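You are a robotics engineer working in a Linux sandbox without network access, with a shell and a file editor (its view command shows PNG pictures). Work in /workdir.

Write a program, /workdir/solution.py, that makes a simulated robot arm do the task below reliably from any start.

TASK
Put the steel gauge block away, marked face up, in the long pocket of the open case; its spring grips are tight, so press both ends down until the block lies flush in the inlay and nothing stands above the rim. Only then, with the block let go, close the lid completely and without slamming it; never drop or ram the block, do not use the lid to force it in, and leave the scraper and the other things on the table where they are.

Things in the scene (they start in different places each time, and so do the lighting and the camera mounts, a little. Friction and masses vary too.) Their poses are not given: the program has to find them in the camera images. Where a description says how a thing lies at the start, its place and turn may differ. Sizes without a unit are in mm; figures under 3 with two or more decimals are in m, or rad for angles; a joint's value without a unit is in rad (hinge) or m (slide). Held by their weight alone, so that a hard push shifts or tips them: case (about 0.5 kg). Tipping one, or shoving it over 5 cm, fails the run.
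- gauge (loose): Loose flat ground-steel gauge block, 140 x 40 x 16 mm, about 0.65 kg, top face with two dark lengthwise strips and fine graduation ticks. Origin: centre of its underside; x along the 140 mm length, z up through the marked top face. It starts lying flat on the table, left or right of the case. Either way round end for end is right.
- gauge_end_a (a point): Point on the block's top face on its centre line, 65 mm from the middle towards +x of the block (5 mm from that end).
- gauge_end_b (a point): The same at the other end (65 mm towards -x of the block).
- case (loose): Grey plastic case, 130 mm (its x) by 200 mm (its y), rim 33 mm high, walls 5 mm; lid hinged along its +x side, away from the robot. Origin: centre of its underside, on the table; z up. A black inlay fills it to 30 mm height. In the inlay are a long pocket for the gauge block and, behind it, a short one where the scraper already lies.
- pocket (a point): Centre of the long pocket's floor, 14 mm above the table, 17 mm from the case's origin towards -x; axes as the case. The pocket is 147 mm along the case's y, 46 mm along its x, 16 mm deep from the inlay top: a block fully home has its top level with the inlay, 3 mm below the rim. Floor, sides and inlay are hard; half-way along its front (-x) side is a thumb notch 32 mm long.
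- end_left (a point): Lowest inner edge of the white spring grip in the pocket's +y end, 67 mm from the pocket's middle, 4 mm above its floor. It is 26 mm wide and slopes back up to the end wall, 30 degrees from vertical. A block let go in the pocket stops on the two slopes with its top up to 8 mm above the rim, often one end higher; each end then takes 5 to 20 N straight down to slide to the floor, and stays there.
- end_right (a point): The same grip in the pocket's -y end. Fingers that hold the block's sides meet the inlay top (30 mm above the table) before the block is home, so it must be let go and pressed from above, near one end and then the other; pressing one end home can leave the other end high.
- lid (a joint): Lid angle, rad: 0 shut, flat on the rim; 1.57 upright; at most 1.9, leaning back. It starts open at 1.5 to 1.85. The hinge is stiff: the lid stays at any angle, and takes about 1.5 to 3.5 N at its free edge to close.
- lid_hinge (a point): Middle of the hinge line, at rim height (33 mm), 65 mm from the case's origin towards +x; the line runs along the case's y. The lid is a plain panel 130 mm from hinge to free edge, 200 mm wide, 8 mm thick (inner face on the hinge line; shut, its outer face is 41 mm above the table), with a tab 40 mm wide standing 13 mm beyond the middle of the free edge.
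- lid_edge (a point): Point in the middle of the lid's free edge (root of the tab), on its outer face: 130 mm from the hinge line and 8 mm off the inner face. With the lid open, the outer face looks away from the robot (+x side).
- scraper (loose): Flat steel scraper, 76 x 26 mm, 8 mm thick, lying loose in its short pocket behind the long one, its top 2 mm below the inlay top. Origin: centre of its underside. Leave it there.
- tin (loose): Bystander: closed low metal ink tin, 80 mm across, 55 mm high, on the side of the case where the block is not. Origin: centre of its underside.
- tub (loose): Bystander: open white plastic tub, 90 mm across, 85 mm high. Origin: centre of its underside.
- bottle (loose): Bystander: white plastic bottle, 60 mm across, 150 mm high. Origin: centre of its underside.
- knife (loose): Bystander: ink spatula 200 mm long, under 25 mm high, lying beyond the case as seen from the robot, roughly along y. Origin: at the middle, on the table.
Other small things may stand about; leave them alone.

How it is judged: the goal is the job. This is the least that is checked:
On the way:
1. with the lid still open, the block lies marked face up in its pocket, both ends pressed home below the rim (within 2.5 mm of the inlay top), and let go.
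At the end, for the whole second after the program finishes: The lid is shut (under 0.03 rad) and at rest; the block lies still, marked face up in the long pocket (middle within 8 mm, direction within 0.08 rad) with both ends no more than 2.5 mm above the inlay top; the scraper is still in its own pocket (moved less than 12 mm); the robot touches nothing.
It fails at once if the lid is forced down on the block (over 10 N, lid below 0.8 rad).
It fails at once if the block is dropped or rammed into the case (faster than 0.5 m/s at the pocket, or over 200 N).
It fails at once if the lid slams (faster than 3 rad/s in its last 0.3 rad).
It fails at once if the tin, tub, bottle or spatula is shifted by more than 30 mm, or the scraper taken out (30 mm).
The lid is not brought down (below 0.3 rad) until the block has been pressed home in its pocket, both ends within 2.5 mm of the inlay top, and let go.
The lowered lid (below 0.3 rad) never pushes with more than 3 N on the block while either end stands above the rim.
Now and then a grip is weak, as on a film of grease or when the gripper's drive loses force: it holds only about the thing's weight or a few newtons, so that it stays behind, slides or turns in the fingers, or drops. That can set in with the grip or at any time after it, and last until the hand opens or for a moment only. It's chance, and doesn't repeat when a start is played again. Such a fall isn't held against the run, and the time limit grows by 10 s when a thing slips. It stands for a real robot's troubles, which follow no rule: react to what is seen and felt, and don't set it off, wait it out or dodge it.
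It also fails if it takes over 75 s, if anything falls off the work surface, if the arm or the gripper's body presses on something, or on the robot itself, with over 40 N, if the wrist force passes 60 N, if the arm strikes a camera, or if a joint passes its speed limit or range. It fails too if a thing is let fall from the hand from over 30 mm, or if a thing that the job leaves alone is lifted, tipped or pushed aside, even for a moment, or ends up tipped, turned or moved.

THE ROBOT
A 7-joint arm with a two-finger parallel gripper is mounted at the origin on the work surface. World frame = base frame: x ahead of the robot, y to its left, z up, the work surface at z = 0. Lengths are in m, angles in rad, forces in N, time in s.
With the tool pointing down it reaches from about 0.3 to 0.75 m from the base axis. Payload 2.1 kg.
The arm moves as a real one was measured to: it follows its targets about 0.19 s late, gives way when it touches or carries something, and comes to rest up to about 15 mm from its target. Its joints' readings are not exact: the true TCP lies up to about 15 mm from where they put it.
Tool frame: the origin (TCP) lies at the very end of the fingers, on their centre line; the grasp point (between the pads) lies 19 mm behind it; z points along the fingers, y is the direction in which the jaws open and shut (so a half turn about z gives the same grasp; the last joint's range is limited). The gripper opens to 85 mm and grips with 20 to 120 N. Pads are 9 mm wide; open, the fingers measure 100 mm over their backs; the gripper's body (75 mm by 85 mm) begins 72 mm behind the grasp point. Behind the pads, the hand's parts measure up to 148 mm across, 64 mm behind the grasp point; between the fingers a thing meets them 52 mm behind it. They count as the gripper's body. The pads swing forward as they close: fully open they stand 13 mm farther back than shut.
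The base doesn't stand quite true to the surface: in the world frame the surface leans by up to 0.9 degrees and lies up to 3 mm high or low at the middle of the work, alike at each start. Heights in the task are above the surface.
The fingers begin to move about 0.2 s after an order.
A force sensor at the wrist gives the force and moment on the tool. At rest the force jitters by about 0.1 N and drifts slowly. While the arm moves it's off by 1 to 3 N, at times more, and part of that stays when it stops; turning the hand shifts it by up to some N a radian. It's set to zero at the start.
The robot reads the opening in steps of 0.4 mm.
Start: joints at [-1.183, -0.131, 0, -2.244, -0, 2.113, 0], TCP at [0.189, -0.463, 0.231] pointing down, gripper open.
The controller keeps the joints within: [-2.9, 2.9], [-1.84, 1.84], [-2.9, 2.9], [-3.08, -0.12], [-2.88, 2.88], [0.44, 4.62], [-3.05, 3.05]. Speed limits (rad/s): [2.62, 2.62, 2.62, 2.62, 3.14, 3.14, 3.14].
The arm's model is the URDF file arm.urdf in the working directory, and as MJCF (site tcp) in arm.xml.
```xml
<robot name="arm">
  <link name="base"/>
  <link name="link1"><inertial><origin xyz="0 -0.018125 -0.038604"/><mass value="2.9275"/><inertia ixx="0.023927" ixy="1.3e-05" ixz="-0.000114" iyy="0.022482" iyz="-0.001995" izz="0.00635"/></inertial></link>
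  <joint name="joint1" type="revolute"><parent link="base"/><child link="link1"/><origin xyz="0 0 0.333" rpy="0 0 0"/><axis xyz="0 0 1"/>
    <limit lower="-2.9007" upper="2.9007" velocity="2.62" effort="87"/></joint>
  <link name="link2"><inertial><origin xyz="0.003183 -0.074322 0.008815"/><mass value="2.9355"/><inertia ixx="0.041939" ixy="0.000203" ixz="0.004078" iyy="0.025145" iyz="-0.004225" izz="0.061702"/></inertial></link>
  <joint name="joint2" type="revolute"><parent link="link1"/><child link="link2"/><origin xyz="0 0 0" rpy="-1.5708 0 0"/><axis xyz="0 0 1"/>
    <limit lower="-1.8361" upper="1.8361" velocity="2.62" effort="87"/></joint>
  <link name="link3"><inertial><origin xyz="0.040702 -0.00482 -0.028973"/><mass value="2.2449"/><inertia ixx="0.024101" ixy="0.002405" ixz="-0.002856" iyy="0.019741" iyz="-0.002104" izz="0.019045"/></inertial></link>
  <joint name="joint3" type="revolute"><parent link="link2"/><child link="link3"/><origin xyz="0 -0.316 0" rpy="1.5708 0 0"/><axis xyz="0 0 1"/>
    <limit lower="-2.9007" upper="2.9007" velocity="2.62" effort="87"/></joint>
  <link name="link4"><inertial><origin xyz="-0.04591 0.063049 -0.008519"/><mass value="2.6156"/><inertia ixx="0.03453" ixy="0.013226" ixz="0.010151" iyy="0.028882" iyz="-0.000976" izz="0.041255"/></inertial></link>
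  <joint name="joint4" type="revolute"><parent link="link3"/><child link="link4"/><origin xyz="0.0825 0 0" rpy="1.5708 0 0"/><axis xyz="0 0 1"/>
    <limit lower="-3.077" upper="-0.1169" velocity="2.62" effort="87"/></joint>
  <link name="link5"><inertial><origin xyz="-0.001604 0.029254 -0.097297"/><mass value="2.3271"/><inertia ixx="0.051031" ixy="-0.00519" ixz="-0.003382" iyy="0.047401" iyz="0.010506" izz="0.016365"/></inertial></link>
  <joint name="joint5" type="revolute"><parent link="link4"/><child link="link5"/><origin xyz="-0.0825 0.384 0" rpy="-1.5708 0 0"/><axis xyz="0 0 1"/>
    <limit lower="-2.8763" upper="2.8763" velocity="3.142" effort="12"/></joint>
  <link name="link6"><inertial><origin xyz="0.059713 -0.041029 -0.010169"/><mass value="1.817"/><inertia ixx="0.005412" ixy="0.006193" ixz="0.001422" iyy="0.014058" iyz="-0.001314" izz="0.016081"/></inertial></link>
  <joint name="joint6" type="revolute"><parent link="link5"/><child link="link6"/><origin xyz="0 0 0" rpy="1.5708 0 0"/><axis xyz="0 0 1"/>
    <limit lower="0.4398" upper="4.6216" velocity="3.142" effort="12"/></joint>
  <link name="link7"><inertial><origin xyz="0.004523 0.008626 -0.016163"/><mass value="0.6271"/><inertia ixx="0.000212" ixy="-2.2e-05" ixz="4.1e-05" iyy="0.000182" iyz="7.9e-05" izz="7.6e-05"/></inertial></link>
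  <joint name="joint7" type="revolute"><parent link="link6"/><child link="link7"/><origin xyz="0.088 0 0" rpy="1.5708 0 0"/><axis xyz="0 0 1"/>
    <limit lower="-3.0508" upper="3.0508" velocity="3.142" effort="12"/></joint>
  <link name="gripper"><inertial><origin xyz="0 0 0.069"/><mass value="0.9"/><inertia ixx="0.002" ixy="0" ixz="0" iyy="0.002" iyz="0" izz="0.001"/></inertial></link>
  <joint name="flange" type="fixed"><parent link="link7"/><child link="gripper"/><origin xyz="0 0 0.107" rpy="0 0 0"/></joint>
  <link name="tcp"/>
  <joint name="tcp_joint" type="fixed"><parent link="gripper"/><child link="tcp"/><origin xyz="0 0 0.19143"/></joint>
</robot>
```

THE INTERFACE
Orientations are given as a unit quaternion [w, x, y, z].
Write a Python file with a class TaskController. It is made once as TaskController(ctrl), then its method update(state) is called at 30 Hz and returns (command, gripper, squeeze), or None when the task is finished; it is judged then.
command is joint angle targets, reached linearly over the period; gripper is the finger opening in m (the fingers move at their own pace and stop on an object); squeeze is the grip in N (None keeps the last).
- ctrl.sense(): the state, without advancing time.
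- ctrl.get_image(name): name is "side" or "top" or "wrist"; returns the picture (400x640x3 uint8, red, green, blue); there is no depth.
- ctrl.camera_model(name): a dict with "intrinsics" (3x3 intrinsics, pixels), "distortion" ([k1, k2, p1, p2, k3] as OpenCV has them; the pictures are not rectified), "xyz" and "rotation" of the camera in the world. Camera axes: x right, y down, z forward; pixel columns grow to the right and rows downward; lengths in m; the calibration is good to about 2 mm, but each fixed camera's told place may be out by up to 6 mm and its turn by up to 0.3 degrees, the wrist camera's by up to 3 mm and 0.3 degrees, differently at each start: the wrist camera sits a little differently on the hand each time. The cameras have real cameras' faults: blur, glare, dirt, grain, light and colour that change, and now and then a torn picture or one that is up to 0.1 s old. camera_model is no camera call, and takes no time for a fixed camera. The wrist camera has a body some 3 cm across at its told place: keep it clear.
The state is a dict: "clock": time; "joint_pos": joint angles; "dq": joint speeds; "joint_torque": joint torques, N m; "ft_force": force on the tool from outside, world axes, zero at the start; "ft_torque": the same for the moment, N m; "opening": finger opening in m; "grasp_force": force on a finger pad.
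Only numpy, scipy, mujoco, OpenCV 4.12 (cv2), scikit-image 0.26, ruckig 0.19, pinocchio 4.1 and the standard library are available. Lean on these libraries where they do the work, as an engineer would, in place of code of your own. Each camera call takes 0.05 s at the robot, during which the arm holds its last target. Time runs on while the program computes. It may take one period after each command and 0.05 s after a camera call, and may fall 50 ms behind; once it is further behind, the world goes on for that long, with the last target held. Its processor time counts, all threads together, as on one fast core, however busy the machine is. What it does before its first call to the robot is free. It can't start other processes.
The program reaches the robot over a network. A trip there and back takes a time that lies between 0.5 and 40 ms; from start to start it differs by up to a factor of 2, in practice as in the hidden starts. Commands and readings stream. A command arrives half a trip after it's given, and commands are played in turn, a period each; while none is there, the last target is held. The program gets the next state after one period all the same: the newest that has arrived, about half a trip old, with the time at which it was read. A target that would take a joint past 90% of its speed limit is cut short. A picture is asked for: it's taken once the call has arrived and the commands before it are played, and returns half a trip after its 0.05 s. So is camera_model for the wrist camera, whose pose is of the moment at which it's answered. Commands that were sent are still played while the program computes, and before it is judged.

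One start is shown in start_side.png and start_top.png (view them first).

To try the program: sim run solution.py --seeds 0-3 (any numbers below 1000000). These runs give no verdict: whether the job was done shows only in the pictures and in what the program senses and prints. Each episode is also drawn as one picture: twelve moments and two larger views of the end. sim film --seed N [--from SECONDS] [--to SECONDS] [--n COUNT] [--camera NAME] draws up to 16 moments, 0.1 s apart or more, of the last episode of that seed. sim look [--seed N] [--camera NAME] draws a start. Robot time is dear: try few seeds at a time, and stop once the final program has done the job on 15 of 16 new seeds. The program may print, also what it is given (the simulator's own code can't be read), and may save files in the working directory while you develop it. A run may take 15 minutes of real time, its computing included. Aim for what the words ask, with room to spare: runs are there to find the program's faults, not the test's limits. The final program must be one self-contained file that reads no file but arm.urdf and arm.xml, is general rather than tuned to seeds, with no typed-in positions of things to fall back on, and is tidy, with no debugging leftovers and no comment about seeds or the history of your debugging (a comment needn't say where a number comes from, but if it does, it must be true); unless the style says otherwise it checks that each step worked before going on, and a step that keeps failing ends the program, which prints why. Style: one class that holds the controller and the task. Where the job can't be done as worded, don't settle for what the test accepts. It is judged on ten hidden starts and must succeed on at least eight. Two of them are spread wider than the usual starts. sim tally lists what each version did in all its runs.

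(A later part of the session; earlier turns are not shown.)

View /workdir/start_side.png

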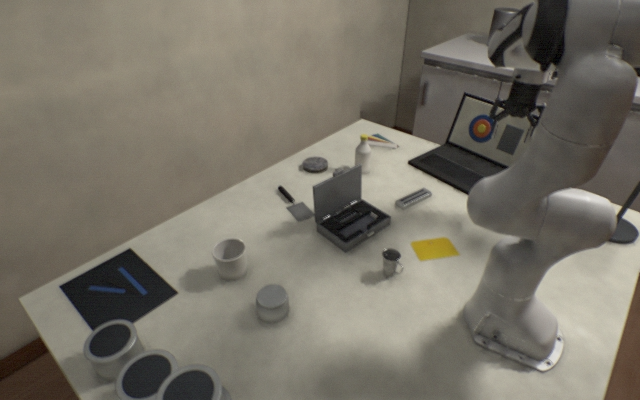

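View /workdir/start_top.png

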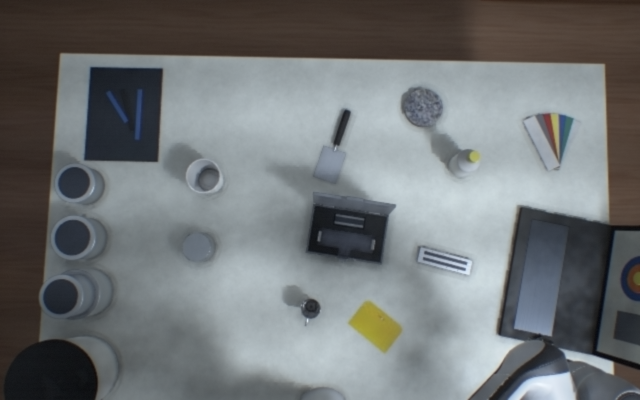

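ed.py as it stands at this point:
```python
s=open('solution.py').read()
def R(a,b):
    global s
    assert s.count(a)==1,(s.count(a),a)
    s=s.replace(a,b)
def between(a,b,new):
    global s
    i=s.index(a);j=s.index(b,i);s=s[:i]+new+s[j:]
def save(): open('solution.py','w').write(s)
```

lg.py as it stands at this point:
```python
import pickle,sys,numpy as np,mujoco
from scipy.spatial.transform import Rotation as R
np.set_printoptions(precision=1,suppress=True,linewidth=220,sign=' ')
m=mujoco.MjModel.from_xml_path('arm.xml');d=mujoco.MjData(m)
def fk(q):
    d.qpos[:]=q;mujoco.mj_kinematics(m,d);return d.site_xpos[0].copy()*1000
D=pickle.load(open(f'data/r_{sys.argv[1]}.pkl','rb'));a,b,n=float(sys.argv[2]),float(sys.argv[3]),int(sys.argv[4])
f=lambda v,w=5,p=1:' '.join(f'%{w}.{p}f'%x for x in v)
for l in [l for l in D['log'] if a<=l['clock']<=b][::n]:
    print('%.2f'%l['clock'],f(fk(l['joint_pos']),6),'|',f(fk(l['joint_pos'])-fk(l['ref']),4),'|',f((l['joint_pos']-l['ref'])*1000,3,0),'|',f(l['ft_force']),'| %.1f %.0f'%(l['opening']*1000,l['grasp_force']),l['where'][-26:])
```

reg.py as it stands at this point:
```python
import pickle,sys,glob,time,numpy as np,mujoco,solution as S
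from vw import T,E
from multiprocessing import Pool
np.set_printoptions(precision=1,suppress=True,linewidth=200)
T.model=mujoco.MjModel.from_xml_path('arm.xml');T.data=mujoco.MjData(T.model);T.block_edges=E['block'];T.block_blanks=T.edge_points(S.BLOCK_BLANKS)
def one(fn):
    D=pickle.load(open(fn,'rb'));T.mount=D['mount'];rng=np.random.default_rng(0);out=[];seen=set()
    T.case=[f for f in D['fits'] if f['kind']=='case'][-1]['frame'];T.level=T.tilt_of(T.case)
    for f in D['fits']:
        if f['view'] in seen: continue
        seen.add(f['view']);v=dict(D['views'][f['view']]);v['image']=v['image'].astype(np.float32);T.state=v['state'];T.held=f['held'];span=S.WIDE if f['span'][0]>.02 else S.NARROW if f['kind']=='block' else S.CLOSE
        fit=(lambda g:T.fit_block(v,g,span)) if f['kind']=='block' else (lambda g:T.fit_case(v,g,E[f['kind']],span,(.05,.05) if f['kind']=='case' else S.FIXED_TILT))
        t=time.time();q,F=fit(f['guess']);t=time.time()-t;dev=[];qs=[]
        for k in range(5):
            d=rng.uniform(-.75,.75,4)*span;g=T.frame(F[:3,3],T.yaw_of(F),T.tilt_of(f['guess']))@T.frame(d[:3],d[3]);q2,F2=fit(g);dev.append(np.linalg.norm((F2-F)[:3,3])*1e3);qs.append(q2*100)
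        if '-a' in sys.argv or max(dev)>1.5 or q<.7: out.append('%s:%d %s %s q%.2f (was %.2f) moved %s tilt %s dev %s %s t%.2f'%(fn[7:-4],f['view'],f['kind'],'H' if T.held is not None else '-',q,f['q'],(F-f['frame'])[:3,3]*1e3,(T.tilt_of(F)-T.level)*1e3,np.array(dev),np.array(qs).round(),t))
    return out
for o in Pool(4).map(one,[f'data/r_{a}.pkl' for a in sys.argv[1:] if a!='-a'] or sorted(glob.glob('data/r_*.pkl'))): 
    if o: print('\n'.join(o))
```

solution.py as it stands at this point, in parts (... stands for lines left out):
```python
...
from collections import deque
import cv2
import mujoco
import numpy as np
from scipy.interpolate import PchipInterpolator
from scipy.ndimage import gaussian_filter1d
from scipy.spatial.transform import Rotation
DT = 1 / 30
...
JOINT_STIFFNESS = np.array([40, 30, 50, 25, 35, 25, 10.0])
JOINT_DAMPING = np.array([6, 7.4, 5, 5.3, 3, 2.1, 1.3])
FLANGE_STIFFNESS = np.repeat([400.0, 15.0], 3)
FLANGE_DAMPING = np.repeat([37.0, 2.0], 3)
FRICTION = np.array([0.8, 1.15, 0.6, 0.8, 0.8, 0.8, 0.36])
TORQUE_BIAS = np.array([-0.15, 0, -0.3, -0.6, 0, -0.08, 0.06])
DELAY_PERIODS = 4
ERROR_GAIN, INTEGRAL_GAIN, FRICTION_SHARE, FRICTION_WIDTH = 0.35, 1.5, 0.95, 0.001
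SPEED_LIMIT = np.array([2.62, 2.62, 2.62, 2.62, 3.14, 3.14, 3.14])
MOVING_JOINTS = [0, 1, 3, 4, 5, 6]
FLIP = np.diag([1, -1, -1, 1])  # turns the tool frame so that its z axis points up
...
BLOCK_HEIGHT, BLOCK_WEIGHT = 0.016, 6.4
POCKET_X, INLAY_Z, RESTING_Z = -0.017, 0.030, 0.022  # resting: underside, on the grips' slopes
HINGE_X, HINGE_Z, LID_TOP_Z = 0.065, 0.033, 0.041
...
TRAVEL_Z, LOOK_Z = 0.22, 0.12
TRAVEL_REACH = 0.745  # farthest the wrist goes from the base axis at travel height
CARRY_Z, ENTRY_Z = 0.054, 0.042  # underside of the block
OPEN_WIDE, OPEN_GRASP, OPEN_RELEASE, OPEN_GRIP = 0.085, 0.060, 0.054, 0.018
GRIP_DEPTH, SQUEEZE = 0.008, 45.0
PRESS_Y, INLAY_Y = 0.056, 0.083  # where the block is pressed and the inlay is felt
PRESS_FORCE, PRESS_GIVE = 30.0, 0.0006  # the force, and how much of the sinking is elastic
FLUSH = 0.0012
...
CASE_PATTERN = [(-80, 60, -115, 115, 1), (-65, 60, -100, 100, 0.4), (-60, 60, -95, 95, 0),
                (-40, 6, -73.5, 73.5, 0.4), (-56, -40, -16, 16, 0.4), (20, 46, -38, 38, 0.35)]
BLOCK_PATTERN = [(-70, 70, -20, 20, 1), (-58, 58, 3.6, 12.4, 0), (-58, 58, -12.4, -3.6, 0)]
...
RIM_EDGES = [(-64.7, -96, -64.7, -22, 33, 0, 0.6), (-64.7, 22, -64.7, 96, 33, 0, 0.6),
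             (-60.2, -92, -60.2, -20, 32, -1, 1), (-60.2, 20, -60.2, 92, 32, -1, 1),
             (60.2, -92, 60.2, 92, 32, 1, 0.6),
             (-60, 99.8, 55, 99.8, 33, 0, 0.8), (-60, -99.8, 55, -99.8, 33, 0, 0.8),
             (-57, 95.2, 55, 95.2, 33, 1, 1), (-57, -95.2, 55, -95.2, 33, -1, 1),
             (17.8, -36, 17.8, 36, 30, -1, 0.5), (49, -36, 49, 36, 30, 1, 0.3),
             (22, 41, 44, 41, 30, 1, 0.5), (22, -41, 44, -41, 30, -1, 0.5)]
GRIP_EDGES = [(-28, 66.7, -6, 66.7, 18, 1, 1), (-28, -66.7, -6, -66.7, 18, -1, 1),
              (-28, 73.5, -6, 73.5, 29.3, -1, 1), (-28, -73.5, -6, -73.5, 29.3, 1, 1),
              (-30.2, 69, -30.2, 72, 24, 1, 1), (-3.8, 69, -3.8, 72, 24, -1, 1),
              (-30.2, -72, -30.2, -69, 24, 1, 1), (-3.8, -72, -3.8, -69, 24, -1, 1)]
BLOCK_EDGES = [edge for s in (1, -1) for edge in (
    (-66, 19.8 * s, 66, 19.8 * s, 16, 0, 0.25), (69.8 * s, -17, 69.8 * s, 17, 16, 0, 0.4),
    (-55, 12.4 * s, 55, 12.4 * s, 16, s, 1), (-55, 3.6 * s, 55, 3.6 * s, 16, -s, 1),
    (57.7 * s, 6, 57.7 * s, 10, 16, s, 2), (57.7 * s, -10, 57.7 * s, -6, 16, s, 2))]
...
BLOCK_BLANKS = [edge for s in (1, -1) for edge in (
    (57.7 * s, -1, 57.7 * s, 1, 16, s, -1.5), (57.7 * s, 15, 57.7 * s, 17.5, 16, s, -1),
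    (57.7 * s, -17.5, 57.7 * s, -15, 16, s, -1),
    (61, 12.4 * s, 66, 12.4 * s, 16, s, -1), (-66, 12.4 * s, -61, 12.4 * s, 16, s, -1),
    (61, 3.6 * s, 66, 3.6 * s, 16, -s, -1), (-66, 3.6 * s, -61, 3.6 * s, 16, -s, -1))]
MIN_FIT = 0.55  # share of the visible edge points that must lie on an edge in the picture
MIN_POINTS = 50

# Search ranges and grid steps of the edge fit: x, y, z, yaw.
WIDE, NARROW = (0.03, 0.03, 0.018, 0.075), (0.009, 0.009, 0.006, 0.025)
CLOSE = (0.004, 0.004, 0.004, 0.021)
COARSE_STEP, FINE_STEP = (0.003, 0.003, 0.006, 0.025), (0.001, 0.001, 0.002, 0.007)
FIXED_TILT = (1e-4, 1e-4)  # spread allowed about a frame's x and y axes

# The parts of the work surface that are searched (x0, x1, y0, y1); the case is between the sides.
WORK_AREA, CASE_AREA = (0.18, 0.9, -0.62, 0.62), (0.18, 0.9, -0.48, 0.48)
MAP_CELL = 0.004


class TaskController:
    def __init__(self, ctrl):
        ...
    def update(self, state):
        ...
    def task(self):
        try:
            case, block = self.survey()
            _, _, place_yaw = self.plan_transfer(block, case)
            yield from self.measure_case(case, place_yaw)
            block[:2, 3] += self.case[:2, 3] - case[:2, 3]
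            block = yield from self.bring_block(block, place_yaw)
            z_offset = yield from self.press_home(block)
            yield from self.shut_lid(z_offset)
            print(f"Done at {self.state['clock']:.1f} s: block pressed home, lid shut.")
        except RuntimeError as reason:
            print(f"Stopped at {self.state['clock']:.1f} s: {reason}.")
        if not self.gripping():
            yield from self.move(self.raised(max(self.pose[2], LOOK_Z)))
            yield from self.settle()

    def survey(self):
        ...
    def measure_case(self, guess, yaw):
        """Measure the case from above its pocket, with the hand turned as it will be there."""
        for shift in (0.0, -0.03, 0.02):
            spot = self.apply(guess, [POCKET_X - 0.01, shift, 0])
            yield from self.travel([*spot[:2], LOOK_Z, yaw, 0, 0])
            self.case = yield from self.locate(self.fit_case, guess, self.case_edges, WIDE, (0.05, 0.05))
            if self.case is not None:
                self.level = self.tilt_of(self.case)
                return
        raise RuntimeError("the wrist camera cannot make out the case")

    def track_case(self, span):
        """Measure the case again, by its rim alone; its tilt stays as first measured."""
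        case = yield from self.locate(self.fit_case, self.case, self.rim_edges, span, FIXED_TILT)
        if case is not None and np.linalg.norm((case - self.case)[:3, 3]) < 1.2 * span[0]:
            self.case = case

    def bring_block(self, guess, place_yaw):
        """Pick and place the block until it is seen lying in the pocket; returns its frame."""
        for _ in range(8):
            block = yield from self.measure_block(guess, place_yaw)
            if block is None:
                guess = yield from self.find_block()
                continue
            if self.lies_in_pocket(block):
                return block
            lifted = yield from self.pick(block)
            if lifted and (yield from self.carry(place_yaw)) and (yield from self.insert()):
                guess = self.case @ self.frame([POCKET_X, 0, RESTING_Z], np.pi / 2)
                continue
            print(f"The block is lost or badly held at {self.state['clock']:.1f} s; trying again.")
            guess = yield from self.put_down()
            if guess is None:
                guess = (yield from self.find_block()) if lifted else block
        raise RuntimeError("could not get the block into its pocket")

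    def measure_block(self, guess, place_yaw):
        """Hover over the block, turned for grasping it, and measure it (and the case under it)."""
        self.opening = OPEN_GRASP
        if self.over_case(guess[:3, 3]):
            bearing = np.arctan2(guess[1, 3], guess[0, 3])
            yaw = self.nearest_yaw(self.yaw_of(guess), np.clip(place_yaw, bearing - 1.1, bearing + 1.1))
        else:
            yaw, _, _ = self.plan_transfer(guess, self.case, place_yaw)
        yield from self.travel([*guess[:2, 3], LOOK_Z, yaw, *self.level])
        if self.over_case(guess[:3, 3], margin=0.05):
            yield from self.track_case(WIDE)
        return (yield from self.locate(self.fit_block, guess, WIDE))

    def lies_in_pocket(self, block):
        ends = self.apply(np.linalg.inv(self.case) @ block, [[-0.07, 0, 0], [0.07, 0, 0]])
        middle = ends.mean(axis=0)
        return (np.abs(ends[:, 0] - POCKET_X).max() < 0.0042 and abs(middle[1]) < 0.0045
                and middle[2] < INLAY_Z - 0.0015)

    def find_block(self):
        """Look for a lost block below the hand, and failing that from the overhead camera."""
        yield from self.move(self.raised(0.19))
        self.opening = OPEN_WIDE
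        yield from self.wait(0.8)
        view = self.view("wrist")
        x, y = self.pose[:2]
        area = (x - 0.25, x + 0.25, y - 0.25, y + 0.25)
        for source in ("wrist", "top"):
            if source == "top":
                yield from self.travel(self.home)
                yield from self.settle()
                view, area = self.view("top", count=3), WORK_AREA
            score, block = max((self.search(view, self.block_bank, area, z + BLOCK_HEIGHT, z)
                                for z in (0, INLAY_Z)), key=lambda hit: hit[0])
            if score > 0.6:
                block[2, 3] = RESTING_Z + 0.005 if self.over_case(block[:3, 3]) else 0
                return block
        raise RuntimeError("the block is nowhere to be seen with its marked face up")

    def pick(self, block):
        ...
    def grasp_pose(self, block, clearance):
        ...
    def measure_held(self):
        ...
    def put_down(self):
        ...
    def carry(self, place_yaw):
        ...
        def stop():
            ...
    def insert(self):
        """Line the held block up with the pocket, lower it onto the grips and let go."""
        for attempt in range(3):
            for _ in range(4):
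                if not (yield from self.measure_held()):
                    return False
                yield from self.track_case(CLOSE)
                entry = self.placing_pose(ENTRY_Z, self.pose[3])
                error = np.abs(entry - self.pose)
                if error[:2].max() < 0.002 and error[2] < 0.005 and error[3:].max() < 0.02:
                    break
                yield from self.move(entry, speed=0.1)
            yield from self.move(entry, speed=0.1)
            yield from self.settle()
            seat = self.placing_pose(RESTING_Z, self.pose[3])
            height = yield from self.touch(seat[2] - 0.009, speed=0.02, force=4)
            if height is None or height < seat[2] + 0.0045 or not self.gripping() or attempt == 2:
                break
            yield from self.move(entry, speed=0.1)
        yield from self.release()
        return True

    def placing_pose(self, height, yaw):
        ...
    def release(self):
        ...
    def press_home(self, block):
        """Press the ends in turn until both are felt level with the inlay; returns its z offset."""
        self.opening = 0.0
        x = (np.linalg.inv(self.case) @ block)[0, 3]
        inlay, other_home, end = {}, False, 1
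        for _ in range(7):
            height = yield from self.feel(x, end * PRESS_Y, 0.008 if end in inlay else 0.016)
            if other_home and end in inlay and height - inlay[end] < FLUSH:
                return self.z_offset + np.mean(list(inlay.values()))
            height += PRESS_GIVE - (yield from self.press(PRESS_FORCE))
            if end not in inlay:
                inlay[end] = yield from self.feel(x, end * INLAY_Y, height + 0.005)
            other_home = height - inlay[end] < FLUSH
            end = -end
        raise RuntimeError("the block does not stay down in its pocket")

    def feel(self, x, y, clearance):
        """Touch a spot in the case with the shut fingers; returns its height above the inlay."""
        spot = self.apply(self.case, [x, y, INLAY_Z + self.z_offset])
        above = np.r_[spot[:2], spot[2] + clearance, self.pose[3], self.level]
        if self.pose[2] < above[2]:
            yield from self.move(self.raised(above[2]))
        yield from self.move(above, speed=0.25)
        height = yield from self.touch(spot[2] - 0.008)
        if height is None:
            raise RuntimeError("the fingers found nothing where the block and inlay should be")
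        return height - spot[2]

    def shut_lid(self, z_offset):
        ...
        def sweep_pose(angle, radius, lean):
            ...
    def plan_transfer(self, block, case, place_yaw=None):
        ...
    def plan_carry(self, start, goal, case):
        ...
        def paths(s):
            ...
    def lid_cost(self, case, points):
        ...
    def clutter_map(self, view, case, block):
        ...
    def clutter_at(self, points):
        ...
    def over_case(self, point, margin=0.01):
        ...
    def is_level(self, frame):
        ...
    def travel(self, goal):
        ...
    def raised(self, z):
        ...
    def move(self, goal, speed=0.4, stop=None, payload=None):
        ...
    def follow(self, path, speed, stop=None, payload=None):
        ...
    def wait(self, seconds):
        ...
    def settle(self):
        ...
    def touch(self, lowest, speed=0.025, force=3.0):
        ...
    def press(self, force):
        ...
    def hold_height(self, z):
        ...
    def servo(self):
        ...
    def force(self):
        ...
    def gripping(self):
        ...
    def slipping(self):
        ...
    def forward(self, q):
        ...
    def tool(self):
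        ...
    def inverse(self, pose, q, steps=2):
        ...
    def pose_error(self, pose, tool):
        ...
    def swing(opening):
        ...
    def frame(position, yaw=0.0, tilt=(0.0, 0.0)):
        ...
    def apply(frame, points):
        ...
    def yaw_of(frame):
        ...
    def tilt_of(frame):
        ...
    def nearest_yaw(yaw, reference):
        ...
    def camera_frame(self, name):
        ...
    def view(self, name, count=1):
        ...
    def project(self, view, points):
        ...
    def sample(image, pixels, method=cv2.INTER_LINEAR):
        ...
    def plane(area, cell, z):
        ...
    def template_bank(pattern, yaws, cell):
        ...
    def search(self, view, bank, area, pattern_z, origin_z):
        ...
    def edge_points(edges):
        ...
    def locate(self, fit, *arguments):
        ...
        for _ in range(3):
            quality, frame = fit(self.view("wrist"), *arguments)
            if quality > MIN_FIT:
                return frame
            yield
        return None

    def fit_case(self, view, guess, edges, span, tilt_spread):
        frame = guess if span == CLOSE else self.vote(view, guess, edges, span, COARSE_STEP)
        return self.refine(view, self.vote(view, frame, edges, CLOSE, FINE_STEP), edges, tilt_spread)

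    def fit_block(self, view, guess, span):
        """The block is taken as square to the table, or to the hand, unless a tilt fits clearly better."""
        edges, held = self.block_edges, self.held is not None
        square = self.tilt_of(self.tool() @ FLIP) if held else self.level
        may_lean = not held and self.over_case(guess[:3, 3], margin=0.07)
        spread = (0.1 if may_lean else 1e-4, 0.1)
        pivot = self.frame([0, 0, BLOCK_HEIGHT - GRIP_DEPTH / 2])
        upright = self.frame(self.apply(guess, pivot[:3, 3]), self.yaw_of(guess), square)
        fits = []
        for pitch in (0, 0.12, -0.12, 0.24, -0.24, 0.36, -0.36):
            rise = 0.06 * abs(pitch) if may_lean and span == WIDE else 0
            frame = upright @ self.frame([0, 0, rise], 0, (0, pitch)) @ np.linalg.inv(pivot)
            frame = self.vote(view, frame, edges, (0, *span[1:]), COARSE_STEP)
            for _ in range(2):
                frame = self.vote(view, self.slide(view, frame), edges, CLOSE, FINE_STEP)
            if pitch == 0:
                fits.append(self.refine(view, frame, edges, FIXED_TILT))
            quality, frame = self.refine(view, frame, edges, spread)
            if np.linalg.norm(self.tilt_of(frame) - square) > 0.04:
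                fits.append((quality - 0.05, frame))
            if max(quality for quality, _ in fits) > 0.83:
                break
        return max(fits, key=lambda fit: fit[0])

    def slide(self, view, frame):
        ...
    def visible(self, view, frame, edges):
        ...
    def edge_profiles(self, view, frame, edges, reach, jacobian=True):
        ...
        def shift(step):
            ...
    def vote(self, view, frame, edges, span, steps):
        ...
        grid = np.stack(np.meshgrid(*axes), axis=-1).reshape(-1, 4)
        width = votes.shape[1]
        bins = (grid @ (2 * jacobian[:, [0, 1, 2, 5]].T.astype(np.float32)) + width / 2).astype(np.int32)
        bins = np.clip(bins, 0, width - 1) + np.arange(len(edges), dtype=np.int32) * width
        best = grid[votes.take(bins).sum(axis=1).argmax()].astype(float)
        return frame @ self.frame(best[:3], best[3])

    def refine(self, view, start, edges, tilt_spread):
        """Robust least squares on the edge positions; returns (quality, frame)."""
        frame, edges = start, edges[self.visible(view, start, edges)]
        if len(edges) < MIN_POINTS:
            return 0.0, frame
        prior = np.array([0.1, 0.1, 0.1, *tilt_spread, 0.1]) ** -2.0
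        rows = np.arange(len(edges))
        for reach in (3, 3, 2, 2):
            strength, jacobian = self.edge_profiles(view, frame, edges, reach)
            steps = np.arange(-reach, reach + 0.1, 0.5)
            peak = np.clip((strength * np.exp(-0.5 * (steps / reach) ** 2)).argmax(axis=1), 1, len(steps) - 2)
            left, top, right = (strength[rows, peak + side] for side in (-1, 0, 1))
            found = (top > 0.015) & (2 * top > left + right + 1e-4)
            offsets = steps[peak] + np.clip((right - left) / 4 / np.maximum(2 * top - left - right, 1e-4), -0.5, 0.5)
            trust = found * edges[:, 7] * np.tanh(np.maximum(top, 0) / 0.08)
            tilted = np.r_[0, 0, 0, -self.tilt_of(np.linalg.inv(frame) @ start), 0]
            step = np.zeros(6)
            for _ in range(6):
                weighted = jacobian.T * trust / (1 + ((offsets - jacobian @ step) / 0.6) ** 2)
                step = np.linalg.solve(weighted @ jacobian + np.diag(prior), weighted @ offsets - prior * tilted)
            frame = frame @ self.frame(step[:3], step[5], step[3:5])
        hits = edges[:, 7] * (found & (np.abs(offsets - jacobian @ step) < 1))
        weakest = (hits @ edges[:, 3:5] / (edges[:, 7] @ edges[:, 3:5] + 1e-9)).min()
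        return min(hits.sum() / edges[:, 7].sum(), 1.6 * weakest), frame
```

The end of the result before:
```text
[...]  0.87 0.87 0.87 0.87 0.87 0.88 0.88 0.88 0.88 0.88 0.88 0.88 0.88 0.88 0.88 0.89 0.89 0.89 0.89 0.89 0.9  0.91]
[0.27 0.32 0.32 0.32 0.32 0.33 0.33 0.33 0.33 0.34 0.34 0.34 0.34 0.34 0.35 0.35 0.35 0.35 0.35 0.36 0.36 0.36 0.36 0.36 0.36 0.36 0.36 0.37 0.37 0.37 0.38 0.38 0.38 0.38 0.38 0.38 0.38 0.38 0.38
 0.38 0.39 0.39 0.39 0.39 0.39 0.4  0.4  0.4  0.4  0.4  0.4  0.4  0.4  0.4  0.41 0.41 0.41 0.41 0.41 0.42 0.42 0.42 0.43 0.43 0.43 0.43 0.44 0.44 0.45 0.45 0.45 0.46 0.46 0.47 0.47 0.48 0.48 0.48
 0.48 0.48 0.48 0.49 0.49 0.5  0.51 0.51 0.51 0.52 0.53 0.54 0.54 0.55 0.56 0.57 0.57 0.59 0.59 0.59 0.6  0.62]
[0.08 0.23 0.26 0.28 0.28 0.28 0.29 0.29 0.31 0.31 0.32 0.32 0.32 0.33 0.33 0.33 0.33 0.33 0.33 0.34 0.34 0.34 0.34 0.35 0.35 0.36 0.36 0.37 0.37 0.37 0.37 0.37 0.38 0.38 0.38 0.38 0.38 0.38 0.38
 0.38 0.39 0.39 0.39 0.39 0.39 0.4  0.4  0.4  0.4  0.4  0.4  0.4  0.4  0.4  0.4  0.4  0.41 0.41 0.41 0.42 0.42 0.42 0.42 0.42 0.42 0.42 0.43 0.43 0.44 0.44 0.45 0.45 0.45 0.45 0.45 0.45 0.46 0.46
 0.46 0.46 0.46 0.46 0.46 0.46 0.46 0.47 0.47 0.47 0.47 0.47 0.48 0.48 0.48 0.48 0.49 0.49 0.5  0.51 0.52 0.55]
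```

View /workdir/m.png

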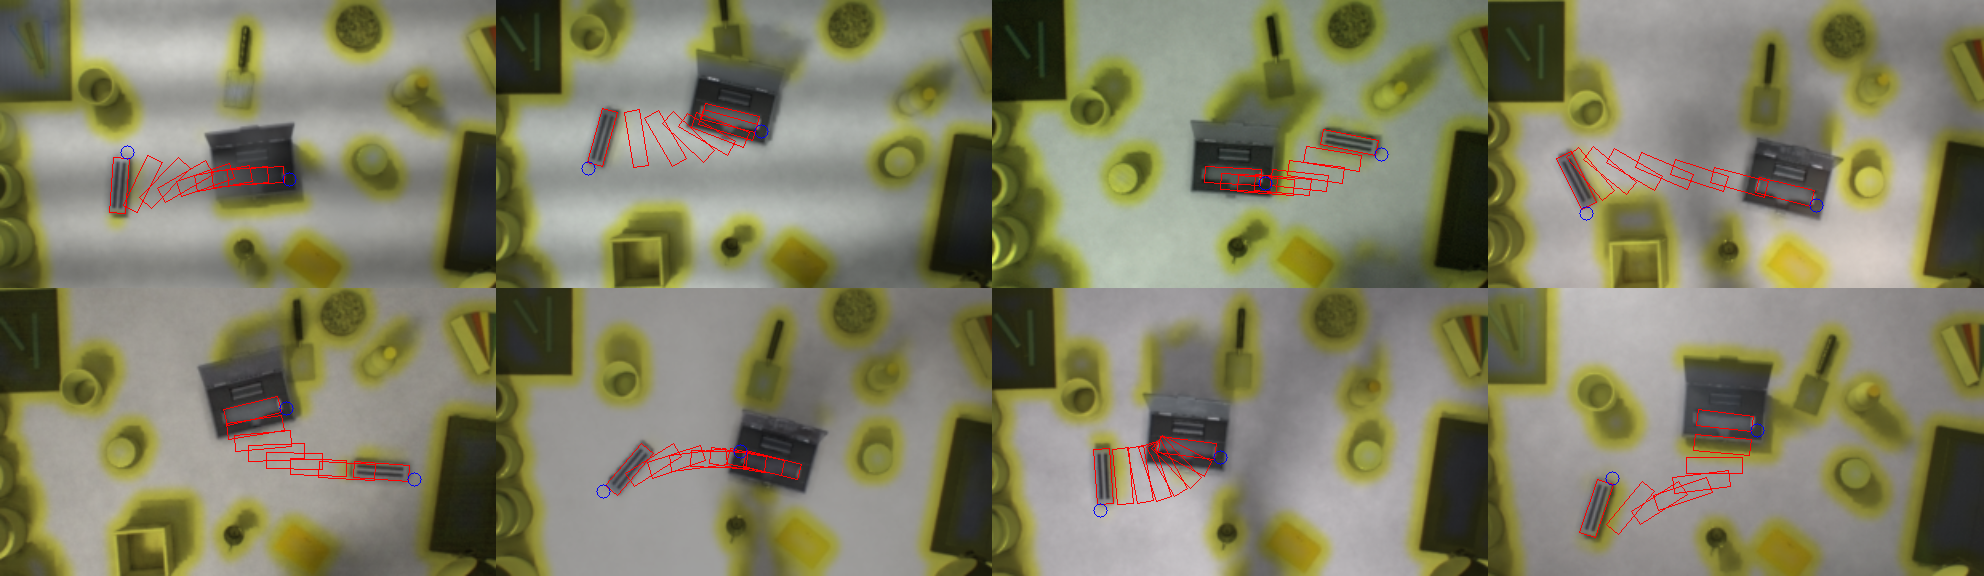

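```bash
cd /workdir; python - <<'E'
from ed import *
between("        for shift in (0.0","        raise RuntimeError(\"the wrist camera cannot",'''        for shift in (0.0, -0.03, 0.02):
            x, y, _ = self.apply(guess, [POCKET_X - 0.015, shift, 0])
            yield from self.travel([x, y, LOOK_Z, yaw, 0, 0])
            self.case = yield from self.locate(self.fit_case, guess, self.case_edges, WIDE, (0.05, 0.05))
            if self.case is not None:
                self.level = self.tilt_of(self.case)
                return
            area = (x - 0.22, x + 0.22, y - 0.22, y + 0.22)
            score, found = self.search(self.view("wrist"), self.case_bank, area, INLAY_Z, 0)
            guess = found if score > 0.45 else guess
''')
save()
E
cat > fault.py <<'E'

_Dev=TaskController
class TaskController(_Dev):
    fired=None;once=False
    def update(s,st):
        r=super().update(st)
        if r is None: return r
        w=s.where()
        if s.fired is None and MODE=='drop' and 'carry' in w and np.linalg.norm(s.tool()[:2,3]-s.apply(s.case,[POCKET_X,0,0])[:2])<ARG: s.fired=st['clock'];s.say('FAULT')
        if s.fired is not None and st['clock']<s.fired+.15: return r[0],.046,r[2]
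        return r
    def placing_pose(s,h,y):
        p=super().placing_pose(h,y)
        if MODE=='off' and not s.once: p[:2]+=s.case[:2,:2]@np.array(ARG[:2]);p[3]+=ARG[2]
        return p
    def release(s):
        s.once=True
        yield from super().release()
E
cat > gf.sh <<'E'
cd /workdir; (cat solution.py devtail.py; echo "MODE,ARG=$2"; cat fault.py) > devf$1.py; sim run devf$1.py --seeds $1 > out$1.txt 2>&1; cat out$1.txt;for i in $(grep -o 'ID .*' out$1.txt | cut -c4-); do cat data/r_$i.txt | cut -c1-170 | grep -v "touch.*lowest.*xx"; done
E
bash gf.sh 22 "'drop',.27"; bash gf.sh 11 "'drop',.10"; bash gf.sh 38 "'off',(.007,.006,0)"
```

```text
seed 22: ran (68.85 s, 3.01 s of it while the program computed)
  peaks (forces smoothed over 0.04 s; joint_speed as a share of its limit): {'wrist_N': 34.02, 'joint_speed': 0.53}
  printed:
    The block is lost or badly held at 13.8 s; trying again.
    The block is lost or badly held at 23.6 s; trying again.
    Done at 66.4 s: block pressed home, lid shut.
    ID 4221_-101
seed 22 drawn, picture: /workdir/pics/film_16_22.png
1 run
0.2 search 0.59 [464.   4.   0.] 0.060
0.2 search 0.78 [437.5 340.    0. ] 3.011
4.1 fit case 0.94 [473.8   2.3  -0.5] 91 [ -7.2 -16.5] 
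7.4 fit block 0.95 [447.2 338.2   1.3] 3036 [ -7.2 -16.5] 
8.4 fit block 0.96 [444.5 339.2   1.8] 3039 [ -7.2 -16.5] 
9.8 touch 1.0 lowest -11.3 zoff 0.0 [-2.6 -0.6 10.5]
12.3 fit block 0.96 [443.6 336.6  53.8] 3037 [ -8.4 -16.9]  inhand [  0.6   1.9 -10.3] -1 [-0.  0.]
13.3 FAULT
16.4 search 0.92 [428.5 167.2   0. ] 1.833
16.4 search 0.80 [428.5 162.2  30. ] 1.833
19.1 fit block 0.97 [428.  168.6   0.8] 1845 [ -7.2 -16.5] 
20.1 fit block 0.95 [426.  170.5   1.5] 1847 [ -7.2 -16.5] 
21.8 touch -1.6 lowest -7.3 zoff 4.3 [-2.  -0.8 10. ]
25.8 fit block 0.97 [426.9 168.6   1. ] 1846 [ -7.2 -16.5] 
27.0 fit block 0.96 [424.6 170.1   1.4] 1848 [ -7.2 -16.5] 
28.7 touch -1.7 lowest -9.7 zoff 1.9 [-7.4 -2.3 13.9]
31.4 fit block 0.95 [422.4 169.4  52.8] 1849 [ -8.1 -15.7]  inhand [ 0.4  2.  -8.7] 1 [-0. -0.]
32.9 fit block 0.99 [455.8   1.6  53.1] 1662 [ -7.1 -16.3]  incase [-17.1   0.5  53.9] 0 [0.1 0.2] inhand [ 0.5  2.  -8.7] 0 [-0. -0.]
33.1 fit rim 0.91 [473.9  -3.   -0.4] 141 [ -7.2 -16.5] 
33.8 fit block 0.99 [456.    1.5  40.8] 1662 [ -6.7 -15.2]  incase [-17.1   0.4  41.5] -0 [0.6 1.2] inhand [ 0.5  2.  -8.8] 0 [-0. -0.]
34.0 fit rim 0.86 [473.8  -2.6  -0.3] 142 [ -7.2 -16.5] 
35.4 touch 31.0 lowest 21.0 zoff 1.9 [-3.1 -0.4  5.6]
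37.4 fit rim 0.89 [475.4  -4.5  -0.5] 134 [ -7.2 -16.5] 
37.7 fit block 0.95 [457.8   0.3  21.4] 1665 [ 99.1 -23.6]  incase [-16.5   6.9  22.2] -42 [104.4 -21.3]
38.7 fit block 0.94 [455.8   0.7  21.1] 1665 [102.9 -11.5]  incase [-18.4   7.5  22. ] -42 [109.7  -9.9]
40.1 touch None lowest 29.5 zoff 1.9 [0.6 0.3 0.3]
42.4 fit block 1.00 [453.    1.8  52.4] 1665 [104.1  -9.3]  incase [-20.5   8.7  53.3] -42 [111.2  -7.9] inhand [ 0.7  1.8 -9. ] 0 [-0. -0.]
43.4 fit block 1.00 [457.7  -6.7  53.5] 1705 [ -9.4 -17.7]  incase [-17.   -0.3  54.3] 1 [-2.4 -1. ] inhand [ 0.7  1.8 -8.9] 0 [-0.  0.]
43.5 fit rim 0.88 [473.6  -3.   -0.4] 134 [ -7.2 -16.5] 
44.2 fit block 1.00 [456.   -5.4  40.7] 1707 [ -8.2 -15.5]  incase [-17.2  -0.4  41.4] 3 [-0.9  1.1] inhand [ 0.7  1.8 -9. ] 0 [-0. -0.]
44.4 fit rim 0.86 [473.7  -2.6  -0.4] 134 [ -7.2 -16.5] 
46.0 touch 31.3 lowest 21.3 zoff 1.9 [-0.9  1.2 -1.2]
48.0 fit rim 0.88 [474.8  -4.9  -0.6] 130 [ -7.2 -16.5] 
48.2 fit block 0.98 [457.4  -6.9  20.5] 1703 [ -7.2 -16.5]  incase [-17.2   0.1  21.4] 2 [-0.  0.]
49.8 touch 37.1 lowest 22.6 zoff 1.9 [-0.1 -0.4  3.1]
49.8 feel 6.5
51.4 press sank 5.5 incase [-20.5  56.1  33.5] F 34.0
52.6 touch 32.2 lowest 22.3 zoff 1.9 [-2.6 -0.5 14.7]
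52.6 feel 1.9
54.6 touch 37.4 lowest 23.6 zoff 1.9 [-0.1 -0.3  3.5]
54.6 feel 5.8
56.2 press sank 7.4 incase [-20.6 -55.4  30.8] F 33.4
57.4 touch 30.4 lowest 23.8 zoff 1.9 [-3.1  1.6 18.6]
57.4 feel -1.5
59.3 touch 32.0 lowest 22.6 zoff 1.9 [-4.6  0.3  9. ]
59.3 feel 1.4
66.4 touch 42.3 lowest 35.9 zoff 1.9 [-4.5  0.5 14.7]
seed 11: ran (48.98 s, 2.62 s of it while the program computed)
  peaks (forces smoothed over 0.04 s; joint_speed as a share of its limit): {'wrist_N': 33.27, 'joint_speed': 0.57}
  printed:
    The block is lost or badly held at 13.9 s; trying again.
    Done at 46.8 s: block pressed home, lid shut.
    ID 4248_-63
seed 11 drawn, picture: /workdir/pics/film_17_11.png
1 run
0.2 search 0.86 [ 472. -116.    0.] -0.240
0.2 search 0.91 [462.5 222.5   0. ] 0.982
3.8 fit case 0.95 [ 484.3 -122.4   -2.2] -286 [-4.4 -8.1] 
7.0 fit block 0.95 [481.6 223.2   1.5] 973 [-4.4 -8.1] 
8.0 fit block 0.94 [479.4 224.1   2.1] 975 [-4.4 -8.1] 
9.6 touch -1.1 lowest -11.0 zoff 0.0 [-0.3 -0.3  4.6]
12.1 fit block 0.96 [476.9 224.   50.9] 979 [-6.2 -8.3]  inhand [-0.6  2.4 -8.9] 4 [ 0. -0.]
13.4 FAULT
16.4 search 0.87 [461.2 -84.7   0. ] 1.244
16.4 search 0.92 [456.2 -97.2  30. ] 1.244
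18.0 fit rim 0.90 [ 484.8 -122.    -2.1] -286 [-4.4 -8.1] 
18.3 fit block 0.92 [455.2 -92.5  26.1] 1239 [67.6 64.8]  incase [-36.5  19.9  28.5] -46 [48.5 90.3]
19.4 fit block 0.94 [453.6 -92.7  27.9] 1238 [48.3 81.9]  incase [-37.9  19.2  30.3] -46 [ 25.1 101.2]
20.8 touch None lowest 36.2 zoff 1.8 [0.2 0.5 0.1]
22.8 fit block 0.96 [451.4 -90.8  51.7] 1249 [49.1 82.2]  incase [-40.5  20.4  54.2] -35 [ 25.8 101.7] inhand [ 0.9  2.2 -9.1] 10 [0. 0.]
23.9 fit block 0.97 [ 468.1 -116.8   51.8] 1287 [-5.4 -7.6]  incase [-17.1   0.2  54. ] 2 [-1.   0.2] inhand [ 0.8  2.2 -9. ] 10 [0. 0.]
24.1 fit rim 0.94 [ 484.2 -120.9   -2.4] -283 [-4.4 -8.1] 
24.7 fit block 0.98 [ 467.  -116.2   38.9] 1288 [-4.9 -6.9]  incase [-17.4  -0.4  41.4] -0 [-0.8  1. ] inhand [ 0.8  2.2 -9. ] 10 [0. 0.]
24.9 fit rim 0.95 [ 484.  -120.5   -2.6] -283 [-4.4 -8.1] 
26.5 touch 29.2 lowest 19.3 zoff 1.8 [-2.6  1.4  1.3]
28.6 fit rim 0.96 [ 484.8 -122.8   -1.9] -285 [-4.4 -8.1] 
28.9 fit block 0.99 [ 467.8 -117.4   16.4] 1289 [-4.4 -8.1]  incase [-17.7   0.3  18.5] 3 [-0.  0.]
30.6 touch 31.4 lowest 21.7 zoff 1.8 [-0.7  0.9  6.4]
30.6 feel 1.7
31.8 press sank 1.2 incase [-17.8  56.7  32.9] F 30.1
33.0 touch 30.9 lowest 21.6 zoff 1.8 [-4.2  0.9  8.4]
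33.0 feel 1.3
35.0 touch 37.7 lowest 21.9 zoff 1.8 [0.  0.6 3.3]
35.0 feel 7.8
36.6 press sank 8.8 incase [-21.3 -55.8  31.3] F 33.3
37.8 touch 29.4 lowest 22.0 zoff 1.8 [-3.2  2.4 17.4]
37.8 feel -0.6
39.7 touch 30.6 lowest 21.7 zoff 1.8 [-4.8  1.5  9. ]
39.7 feel 1.0
46.8 touch 41.1 lowest 34.9 zoff 1.8 [-3.6  1.4 13.2]
seed 38: ran (45.03 s, 1.58 s of it while the program computed)
  peaks (forces smoothed over 0.04 s; joint_speed as a share of its limit): {'wrist_N': 31.84, 'joint_speed': 0.51}
  printed:
    Done at 42.9 s: block pressed home, lid shut.
    ID 4271_138
seed 38 drawn, picture: /workdir/pics/film_18_38.png
1 run
0.2 search 0.74 [604. -36.   0.] 0.120
0.2 search 0.88 [357.5 315.    0. ] 2.422
3.8 fit case 0.91 [626.6 -50.9   1.4] 76 [ -7.4 -24.9] 
7.2 fit block 0.95 [370.4 309.5   1.9] 2451 [ -7.4 -24.9] 
8.2 fit block 0.94 [367.4 310.6   2.8] 2454 [ -7.4 -24.9] 
9.7 touch 0.5 lowest -10.3 zoff 0.0 [-3.4 -2.7 13.6]
12.4 fit block 0.96 [367.8 311.7  55. ] 2455 [ -8.2 -25.1]  inhand [-0.7  1.5 -9.2] 1 [0. 0.]
15.7 fit block 0.92 [615.1 -45.2  54.8] 1646 [ -7.7 -25.3]  incase [-9.8  6.1 53.8] 0 [-0.4 -0.4] inhand [-0.8  1.5 -9.4] 0 [0. 0.]
15.9 fit rim 0.93 [625.6 -49.3   1. ] 78 [ -7.4 -24.9] 
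16.5 fit block 0.92 [613.6 -43.9  42. ] 1648 [ -7.3 -22.9]  incase [-10.6   5.9  41.3] -1 [0.2 2. ] inhand [-0.8  1.5 -9.3] 0 [0. 0.]
16.7 fit rim 0.92 [625.3 -49.    1.1] 78 [ -7.4 -24.9] 
18.1 touch 38.1 lowest 22.9 zoff 2.8 [-2.   0.  -0.5]
18.7 fit block 0.89 [614.  -43.7  42.8] 1648 [ -7.5 -25.7]  incase [-9.8  5.7 42. ] -0 [-0.2 -0.7] inhand [-0.8  1.5 -9.4] 0 [0. 0.]
18.9 fit rim 0.96 [625.2 -49.    0.9] 78 [ -7.4 -24.9] 
20.2 touch 38.1 lowest 22.8 zoff 2.8 [-2.3  0.3  1.2]
20.8 fit block 0.91 [613.9 -43.6  42.7] 1648 [ -7.4 -25.4]  incase [-9.9  5.9 42.1] 0 [-0.1 -0.5] inhand [-0.8  1.5 -9.3] 0 [0. 0.]
21.0 fit rim 0.92 [625.3 -49.    1.1] 79 [ -7.4 -24.9] 
22.4 touch 38.1 lowest 22.9 zoff 2.8 [-2.7  0.5  2.6]
24.4 fit rim 0.90 [626.5 -51.4   0.8] 75 [ -7.4 -24.9] 
24.6 fit block 0.95 [608.1 -48.3  20.5] 1621 [102.7 -15.5]  incase [-17.6   4.3  20.2] -27 [110.5   1. ]
25.9 touch 45.0 lowest 24.6 zoff 2.8 [-1.2  0.3  5.9]
25.9 feel 12.4
27.6 press sank 14.7 incase [-22.4  56.7  31.2] F 31.7
28.8 touch 31.5 lowest 24.4 zoff 2.8 [-5.  -0.9 17.9]
28.8 feel -0.9
31.3 touch 30.1 lowest 25.7 zoff 2.8 [-2.6  0.2 11.9]
31.3 feel -3.5
32.5 press sank 1.0 incase [-17.8 -56.2  28.9] F 30.8
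33.8 touch 29.9 lowest 25.9 zoff 2.8 [-3.1  0.8  4.4]
33.8 feel -4.0
35.8 touch 31.2 lowest 24.6 zoff 2.8 [-4.3  0.  17.7]
35.8 feel -1.4
42.9 touch 41.7 lowest 35.2 zoff 2.8 [-4.2  0.4  9.5]
```

```bash
cd /workdir; python lg.py 4221_-101 22.5 25.2 3; python - <<'E'
from ed import *
between("    def track_case","    def bring_block",'''    def track_case(self):
        """Measure the case again, by its rim alone; its height and tilt stay as first measured."""
        case = yield from self.locate(self.fit_case, self.case, self.rim_edges, SIDEWAYS, (FIXED,) * 3)
        if case is not None:
            self.case = case

''')
R("self.track_case(WIDE)","self.track_case()");R("self.track_case(CLOSE)","self.track_case()")
R("WIDE, (0.05, 0.05))","WIDE, (FREE, 0.05, 0.05))")
R("CLOSE = (0.004, 0.004, 0.004, 0.021)","SIDEWAYS, CLOSE = (0.024, 0.024, 0, 0.1), (0.004, 0.004, 0.004, 0.021)")
R("FIXED_TILT = (1e-4, 1e-4)  # spread allowed about a frame's x and y axes","FIXED, FREE = 1e-5, 0.1  # how far the refinement may move a height (m) or a tilt (rad)")
R('''        frame = guess if span == CLOSE else self.vote(view, guess, edges, span, COARSE_STEP)
        return self.refine(view, self.vote(view, frame, edges, CLOSE, FINE_STEP), edges, tilt_spread)''','''        frame = self.vote(view, guess, edges, span, COARSE_STEP)
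        frame = self.vote(view, frame, edges, np.minimum(span, CLOSE), FINE_STEP)
        return self.refine(view, frame, edges, spread)''')
R("edges, span, tilt_spread):","edges, span, spread):")
R("spread = (0.1 if may_lean else 1e-4, 0.1)","spread = (FREE, FREE if may_lean else FIXED, FREE)")
R("edges, FIXED_TILT))","edges, (FREE, FIXED, FIXED)))")
R('''start, edges, tilt_spread):
        """Robust least squares on the edge positions; returns (quality, frame)."""''','''start, edges, spread):
        """Robust least squares on the edges, given the spread of z, roll and pitch: (quality, frame)."""''')
R("[0.1, 0.1, 0.1, *tilt_spread, 0.1]","[FREE, FREE, *spread, FREE]")
R('''        yield from self.wait(0.8)
        view =''','''        yield from self.wait(0.3)
        if self.over_case(self.pose[:3], margin=0.12):
            yield from self.track_case()
        yield from self.settle()
        view =''')
R('''        yield from self.move(self.raised(0.19))
        self.opening = OPEN_WIDE
        yield from self.wait(0.3)
''','''        yield from self.move(self.raised(0.19))
''')
R('''            block = yield from self.bring_block(block, place_yaw)
            z_offset = yield from self.press_home(block)
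''','''            z_offset = yield from self.stow_block(block, place_yaw)
''')
R('''    def bring_block(self, guess, place_yaw):
        """Pick and place the block until it is seen lying in the pocket; returns its frame."""''','''    def stow_block(self, guess, place_yaw):
        """Pick and place the block until it can be pressed home; returns the inlay's z offset."""''')
R('''                return block
            lifted =''','''                z_offset = yield from self.press_home(block)
                if z_offset is not None:
                    return z_offset
                print(f"The block is stuck on an edge at {self.state['clock']:.1f} s; placing it again.")
                block = yield from self.measure_block(block, place_yaw)
                if block is None:
                    continue
            lifted =''')
R('''        """Press the ends in turn until both are felt level with the inlay; returns its z offset."""''','''        """Press the ends in turn until both are felt level with the inlay.

        Returns the inlay's z offset, or None if an end rests on the inlay instead of on its grip.
        """''')
R('''            if end not in inlay:
''','''            if height > 0.01:
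                return None
            if end not in inlay:
''')
R("0.008 if end in inlay else 0.016)","0.008 if end in inlay else 0.019)")
R('''        if self.pose[2] < above[2]:
            yield from self.move(self.raised(above[2]))
''','''        if self.pose[2] < above[2]:
            yield from self.move(self.raised(above[2]))
''')
R('''        self.opening = OPEN_GRASP
        if self.over''','''        if self.state["opening"] < OPEN_GRIP:
            yield from self.move(self.raised(max(self.pose[2], CARRY_Z)))
        self.opening = OPEN_GRASP
        if self.over''')
R("abs(middle[1]) < 0.0045","abs(middle[1]) < 0.004")
save()
s=open('reg.py').read().replace("S.CLOSE","S.SIDEWAYS").replace("S.WIDE if f['span'][0]>.02 else","S.SIDEWAYS if f['kind']=='rim' else S.WIDE if f['span'][0]>.02 else").replace("(.05,.05) if f['kind']=='case' else S.FIXED_TILT","(.1,.05,.05) if f['kind']=='case' else (S.FIXED,)*3");open('reg.py','w').write(s)
E
OMP_NUM_THREADS=1 python reg.py
```

```text
22.50  425.7  170.4   10.1 | -0.2 -0.1  0.2 |  -0  -1   0  -0  -3  -1   3 |   0.5   0.3  -0.2 | 59.9 0 bring_block/pick/wait
22.60  425.7  170.4   10.1 | -0.2 -0.1  0.2 |  -0  -1   0  -0  -3  -1   2 |   0.3   0.3  -0.1 | 47.8 0 bring_block/pick/wait
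22.70  426.9  170.9   11.0 |  1.0  0.4  1.1 |  -0  -2   0   0  -3   1   2 |   1.6   0.9  -3.9 | 36.9 47 bring_block/pick/wait
22.80  426.7  170.9   10.8 |  0.9  0.3  0.9 |  -0  -2   0   0  -3   1   2 |  -0.6   0.0   4.2 | 36.9 48 bring_block/pick/wait
22.90  426.7  170.8   10.8 |  0.9  0.3  0.9 |  -0  -2   0   0  -3   1   2 |  -0.6   0.0   4.0 | 36.9 48 bring_block/pick/wait
23.00  426.7  170.8   10.8 |  0.8  0.3  0.9 |  -0  -2   0   0  -3   1   2 |   0.4   0.3   1.5 | 36.9 48 bring_block/pick/wait
23.10  426.7  170.8   10.8 |  0.8  0.3  0.9 |  -0  -2   0   0  -3   1   2 |   0.4   0.2   1.7 | 36.9 48 ing_block/pick/move/follow
23.20  426.8  170.9   10.8 |  0.9  0.3  0.8 |  -0  -1   0   0  -2   1   2 |   0.6   0.2  -0.9 | 36.9 47 ing_block/pick/move/follow
23.30  426.9  170.9   12.1 |  1.1  0.4  0.7 |  -0  -1   0   1  -2   2   2 |   0.2   0.3  -3.5 | 36.9 45 ing_block/pick/move/follow
23.40  427.0  170.8   16.7 |  1.1  0.3  1.7 |  -0  -3   0   1  -2  -2   1 |  -0.1  -0.2  -2.7 | 36.9 32 ing_block/pick/move/follow
23.50  428.9  171.5   25.1 |  3.0  1.0  4.2 |  -0  -8   0   1  -2  -1   1 |  -0.2  -0.1   0.3 | 19.3 0 ing_block/pick/move/follow
23.60  429.9  171.7   32.6 |  4.0  1.2  7.1 |  -1 -15   0   2  -2  -5   1 |   0.3   0.4   0.9 | 17.9 0 ing_block/pick/move/follow
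23.70  429.9  171.7   34.4 |  4.1  1.2  7.3 |  -1 -16   0   2  -2  -5   1 |   0.3   0.1   0.2 | 17.9 0 elease/release/move/follow
23.80  428.1  171.0   32.1 |  2.3  0.4  5.0 |  -1 -12   0   0  -2  -5   1 |   0.4   0.0   0.1 | 17.9 0 elease/release/move/follow
23.90  425.1  169.8   27.8 | -0.8 -0.8  0.7 |  -1  -4   0  -2  -2  -2   1 |   0.3  -0.0   0.6 | 17.9 0 elease/release/move/follow
24.00  423.3  169.1   23.7 | -2.5 -1.4 -3.5 |  -1   6   0  -3  -2   2   1 |   0.0  -0.5   0.1 | 17.9 0 _down/release/release/wait
24.10  422.9  168.9   22.2 | -3.0 -1.6 -5.0 |  -1  10   0  -2  -2   4   1 |   0.1   0.1   0.1 | 17.9 0 _down/release/release/wait
24.20  424.0  169.4   23.4 | -1.8 -1.1 -3.7 |  -1   8   0  -1  -2   3   1 |   0.1   0.1   0.2 | 25.2 0 _down/release/release/wait
24.30  425.1  169.8   25.0 | -0.8 -0.7 -2.1 |  -1   5   0  -0  -1   2   1 |   0.6   0.5   0.1 | 40.1 0 _down/release/release/wait
24.40  425.4  170.0   26.1 | -0.4 -0.6 -1.1 |  -1   2   0  -0  -1   1   1 |   0.4   0.2   0.2 | 53.7 0 _down/release/release/wait
24.50  425.6  170.0   26.5 | -0.2 -0.5 -0.7 |  -1   1   0  -0  -1   0   1 |   0.3   0.3   0.1 | 54.0 0 e_block/travel/move/follow
24.60  425.7  170.1   27.1 | -0.1 -0.4 -0.7 |  -1   2   0  -0  -1   1   1 |   0.1   0.7  -0.7 | 54.0 0 e_block/travel/move/follow
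24.70  425.6  170.0   33.3 | -0.3 -0.5 -1.8 |  -1   5   0   0  -0   3  -0 |   0.0   0.5  -1.3 | 59.5 0 e_block/travel/move/follow
24.80  425.3  169.9   49.2 | -0.5 -0.6 -3.0 |  -1   7   0  -0   0   5  -2 |   0.6   0.0  -1.5 | 59.9 0 e_block/travel/move/follow
24.90  425.3  170.2   72.2 | -0.6 -0.3 -3.2 |  -0   8   0   0   0   5  -1 |   0.7   0.7   0.2 | 59.9 0 e_block/travel/move/follow
25.00  425.6  170.5   95.8 | -0.3 -0.0 -2.3 |   0   6   0   1  -0   2   1 |   0.4   0.2   2.2 | 59.9 0 e_block/travel/move/follow
25.10  425.8  170.4  113.0 | -0.1 -0.2 -0.8 |  -0   3   0   2  -1  -2   2 |   0.2   0.8   1.6 | 59.9 0 e_block/travel/move/follow
25.20  425.7  170.3  120.2 | -0.1 -0.2  0.5 |  -0  -1   0   1  -1  -3   0 |   0.1   0.2   0.8 | 59.9 0 e_block/travel/move/follow
4221_-101:6 block - q0.97 (was 0.97) moved [ 0.  0. -0.] tilt [0. 0.] dev [0.  7.1 0.  0.  0. ] [97. 83. 97. 97. 97.] t0.07
4271_138:14 block - q0.95 (was 0.95) moved [-0. -0. -0.] tilt [110.1   9.5] dev [0.7 0.  0.  0.  2.9] [95. 95. 95. 95. 88.] t0.07
4292_188:5 block H q0.81 (was 0.81) moved [-0. -0.  0.] tilt [-0.   0.3] dev [0.  0.  2.4 1.8 0. ] [81. 80. 81. 82. 81.] t0.46
4292_188:7 block H q0.75 (was 0.75) moved [ 0.  0. -0.] tilt [0.2 1.9] dev [0.  1.4 0.  0.  3.3] [75. 74. 76. 74. 75.] t0.41
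4422_20:2 block - q0.99 (was 0.83) moved [ 1.6 19.2 -0.6] tilt [-0. -0.] dev [ 0.   0.   0.  19.5  0. ] [99. 99. 99. 77. 99.] t0.08
4422_20:12 block - q1.00 (was 1.00) moved [ 0.1  1.2 -3.3] tilt [-0. -0.] dev [0.  0.  0.  3.7 0. ] [100. 100. 100.  95. 100.] t0.07
4497_104:4 block - q0.99 (was 0.99) moved [-0.  0.  0.] tilt [-0. -0.] dev [3.1 0.  0.  0.  0. ] [93. 99. 99. 99. 99.] t0.07
4548_-121:6 rim H q0.83 (was 0.87) moved [ 0.  -0.   0.3] tilt [ 0. -0.] dev [0.  0.  0.  0.  4.7] [84. 84. 83. 84. 64.] t0.02
```

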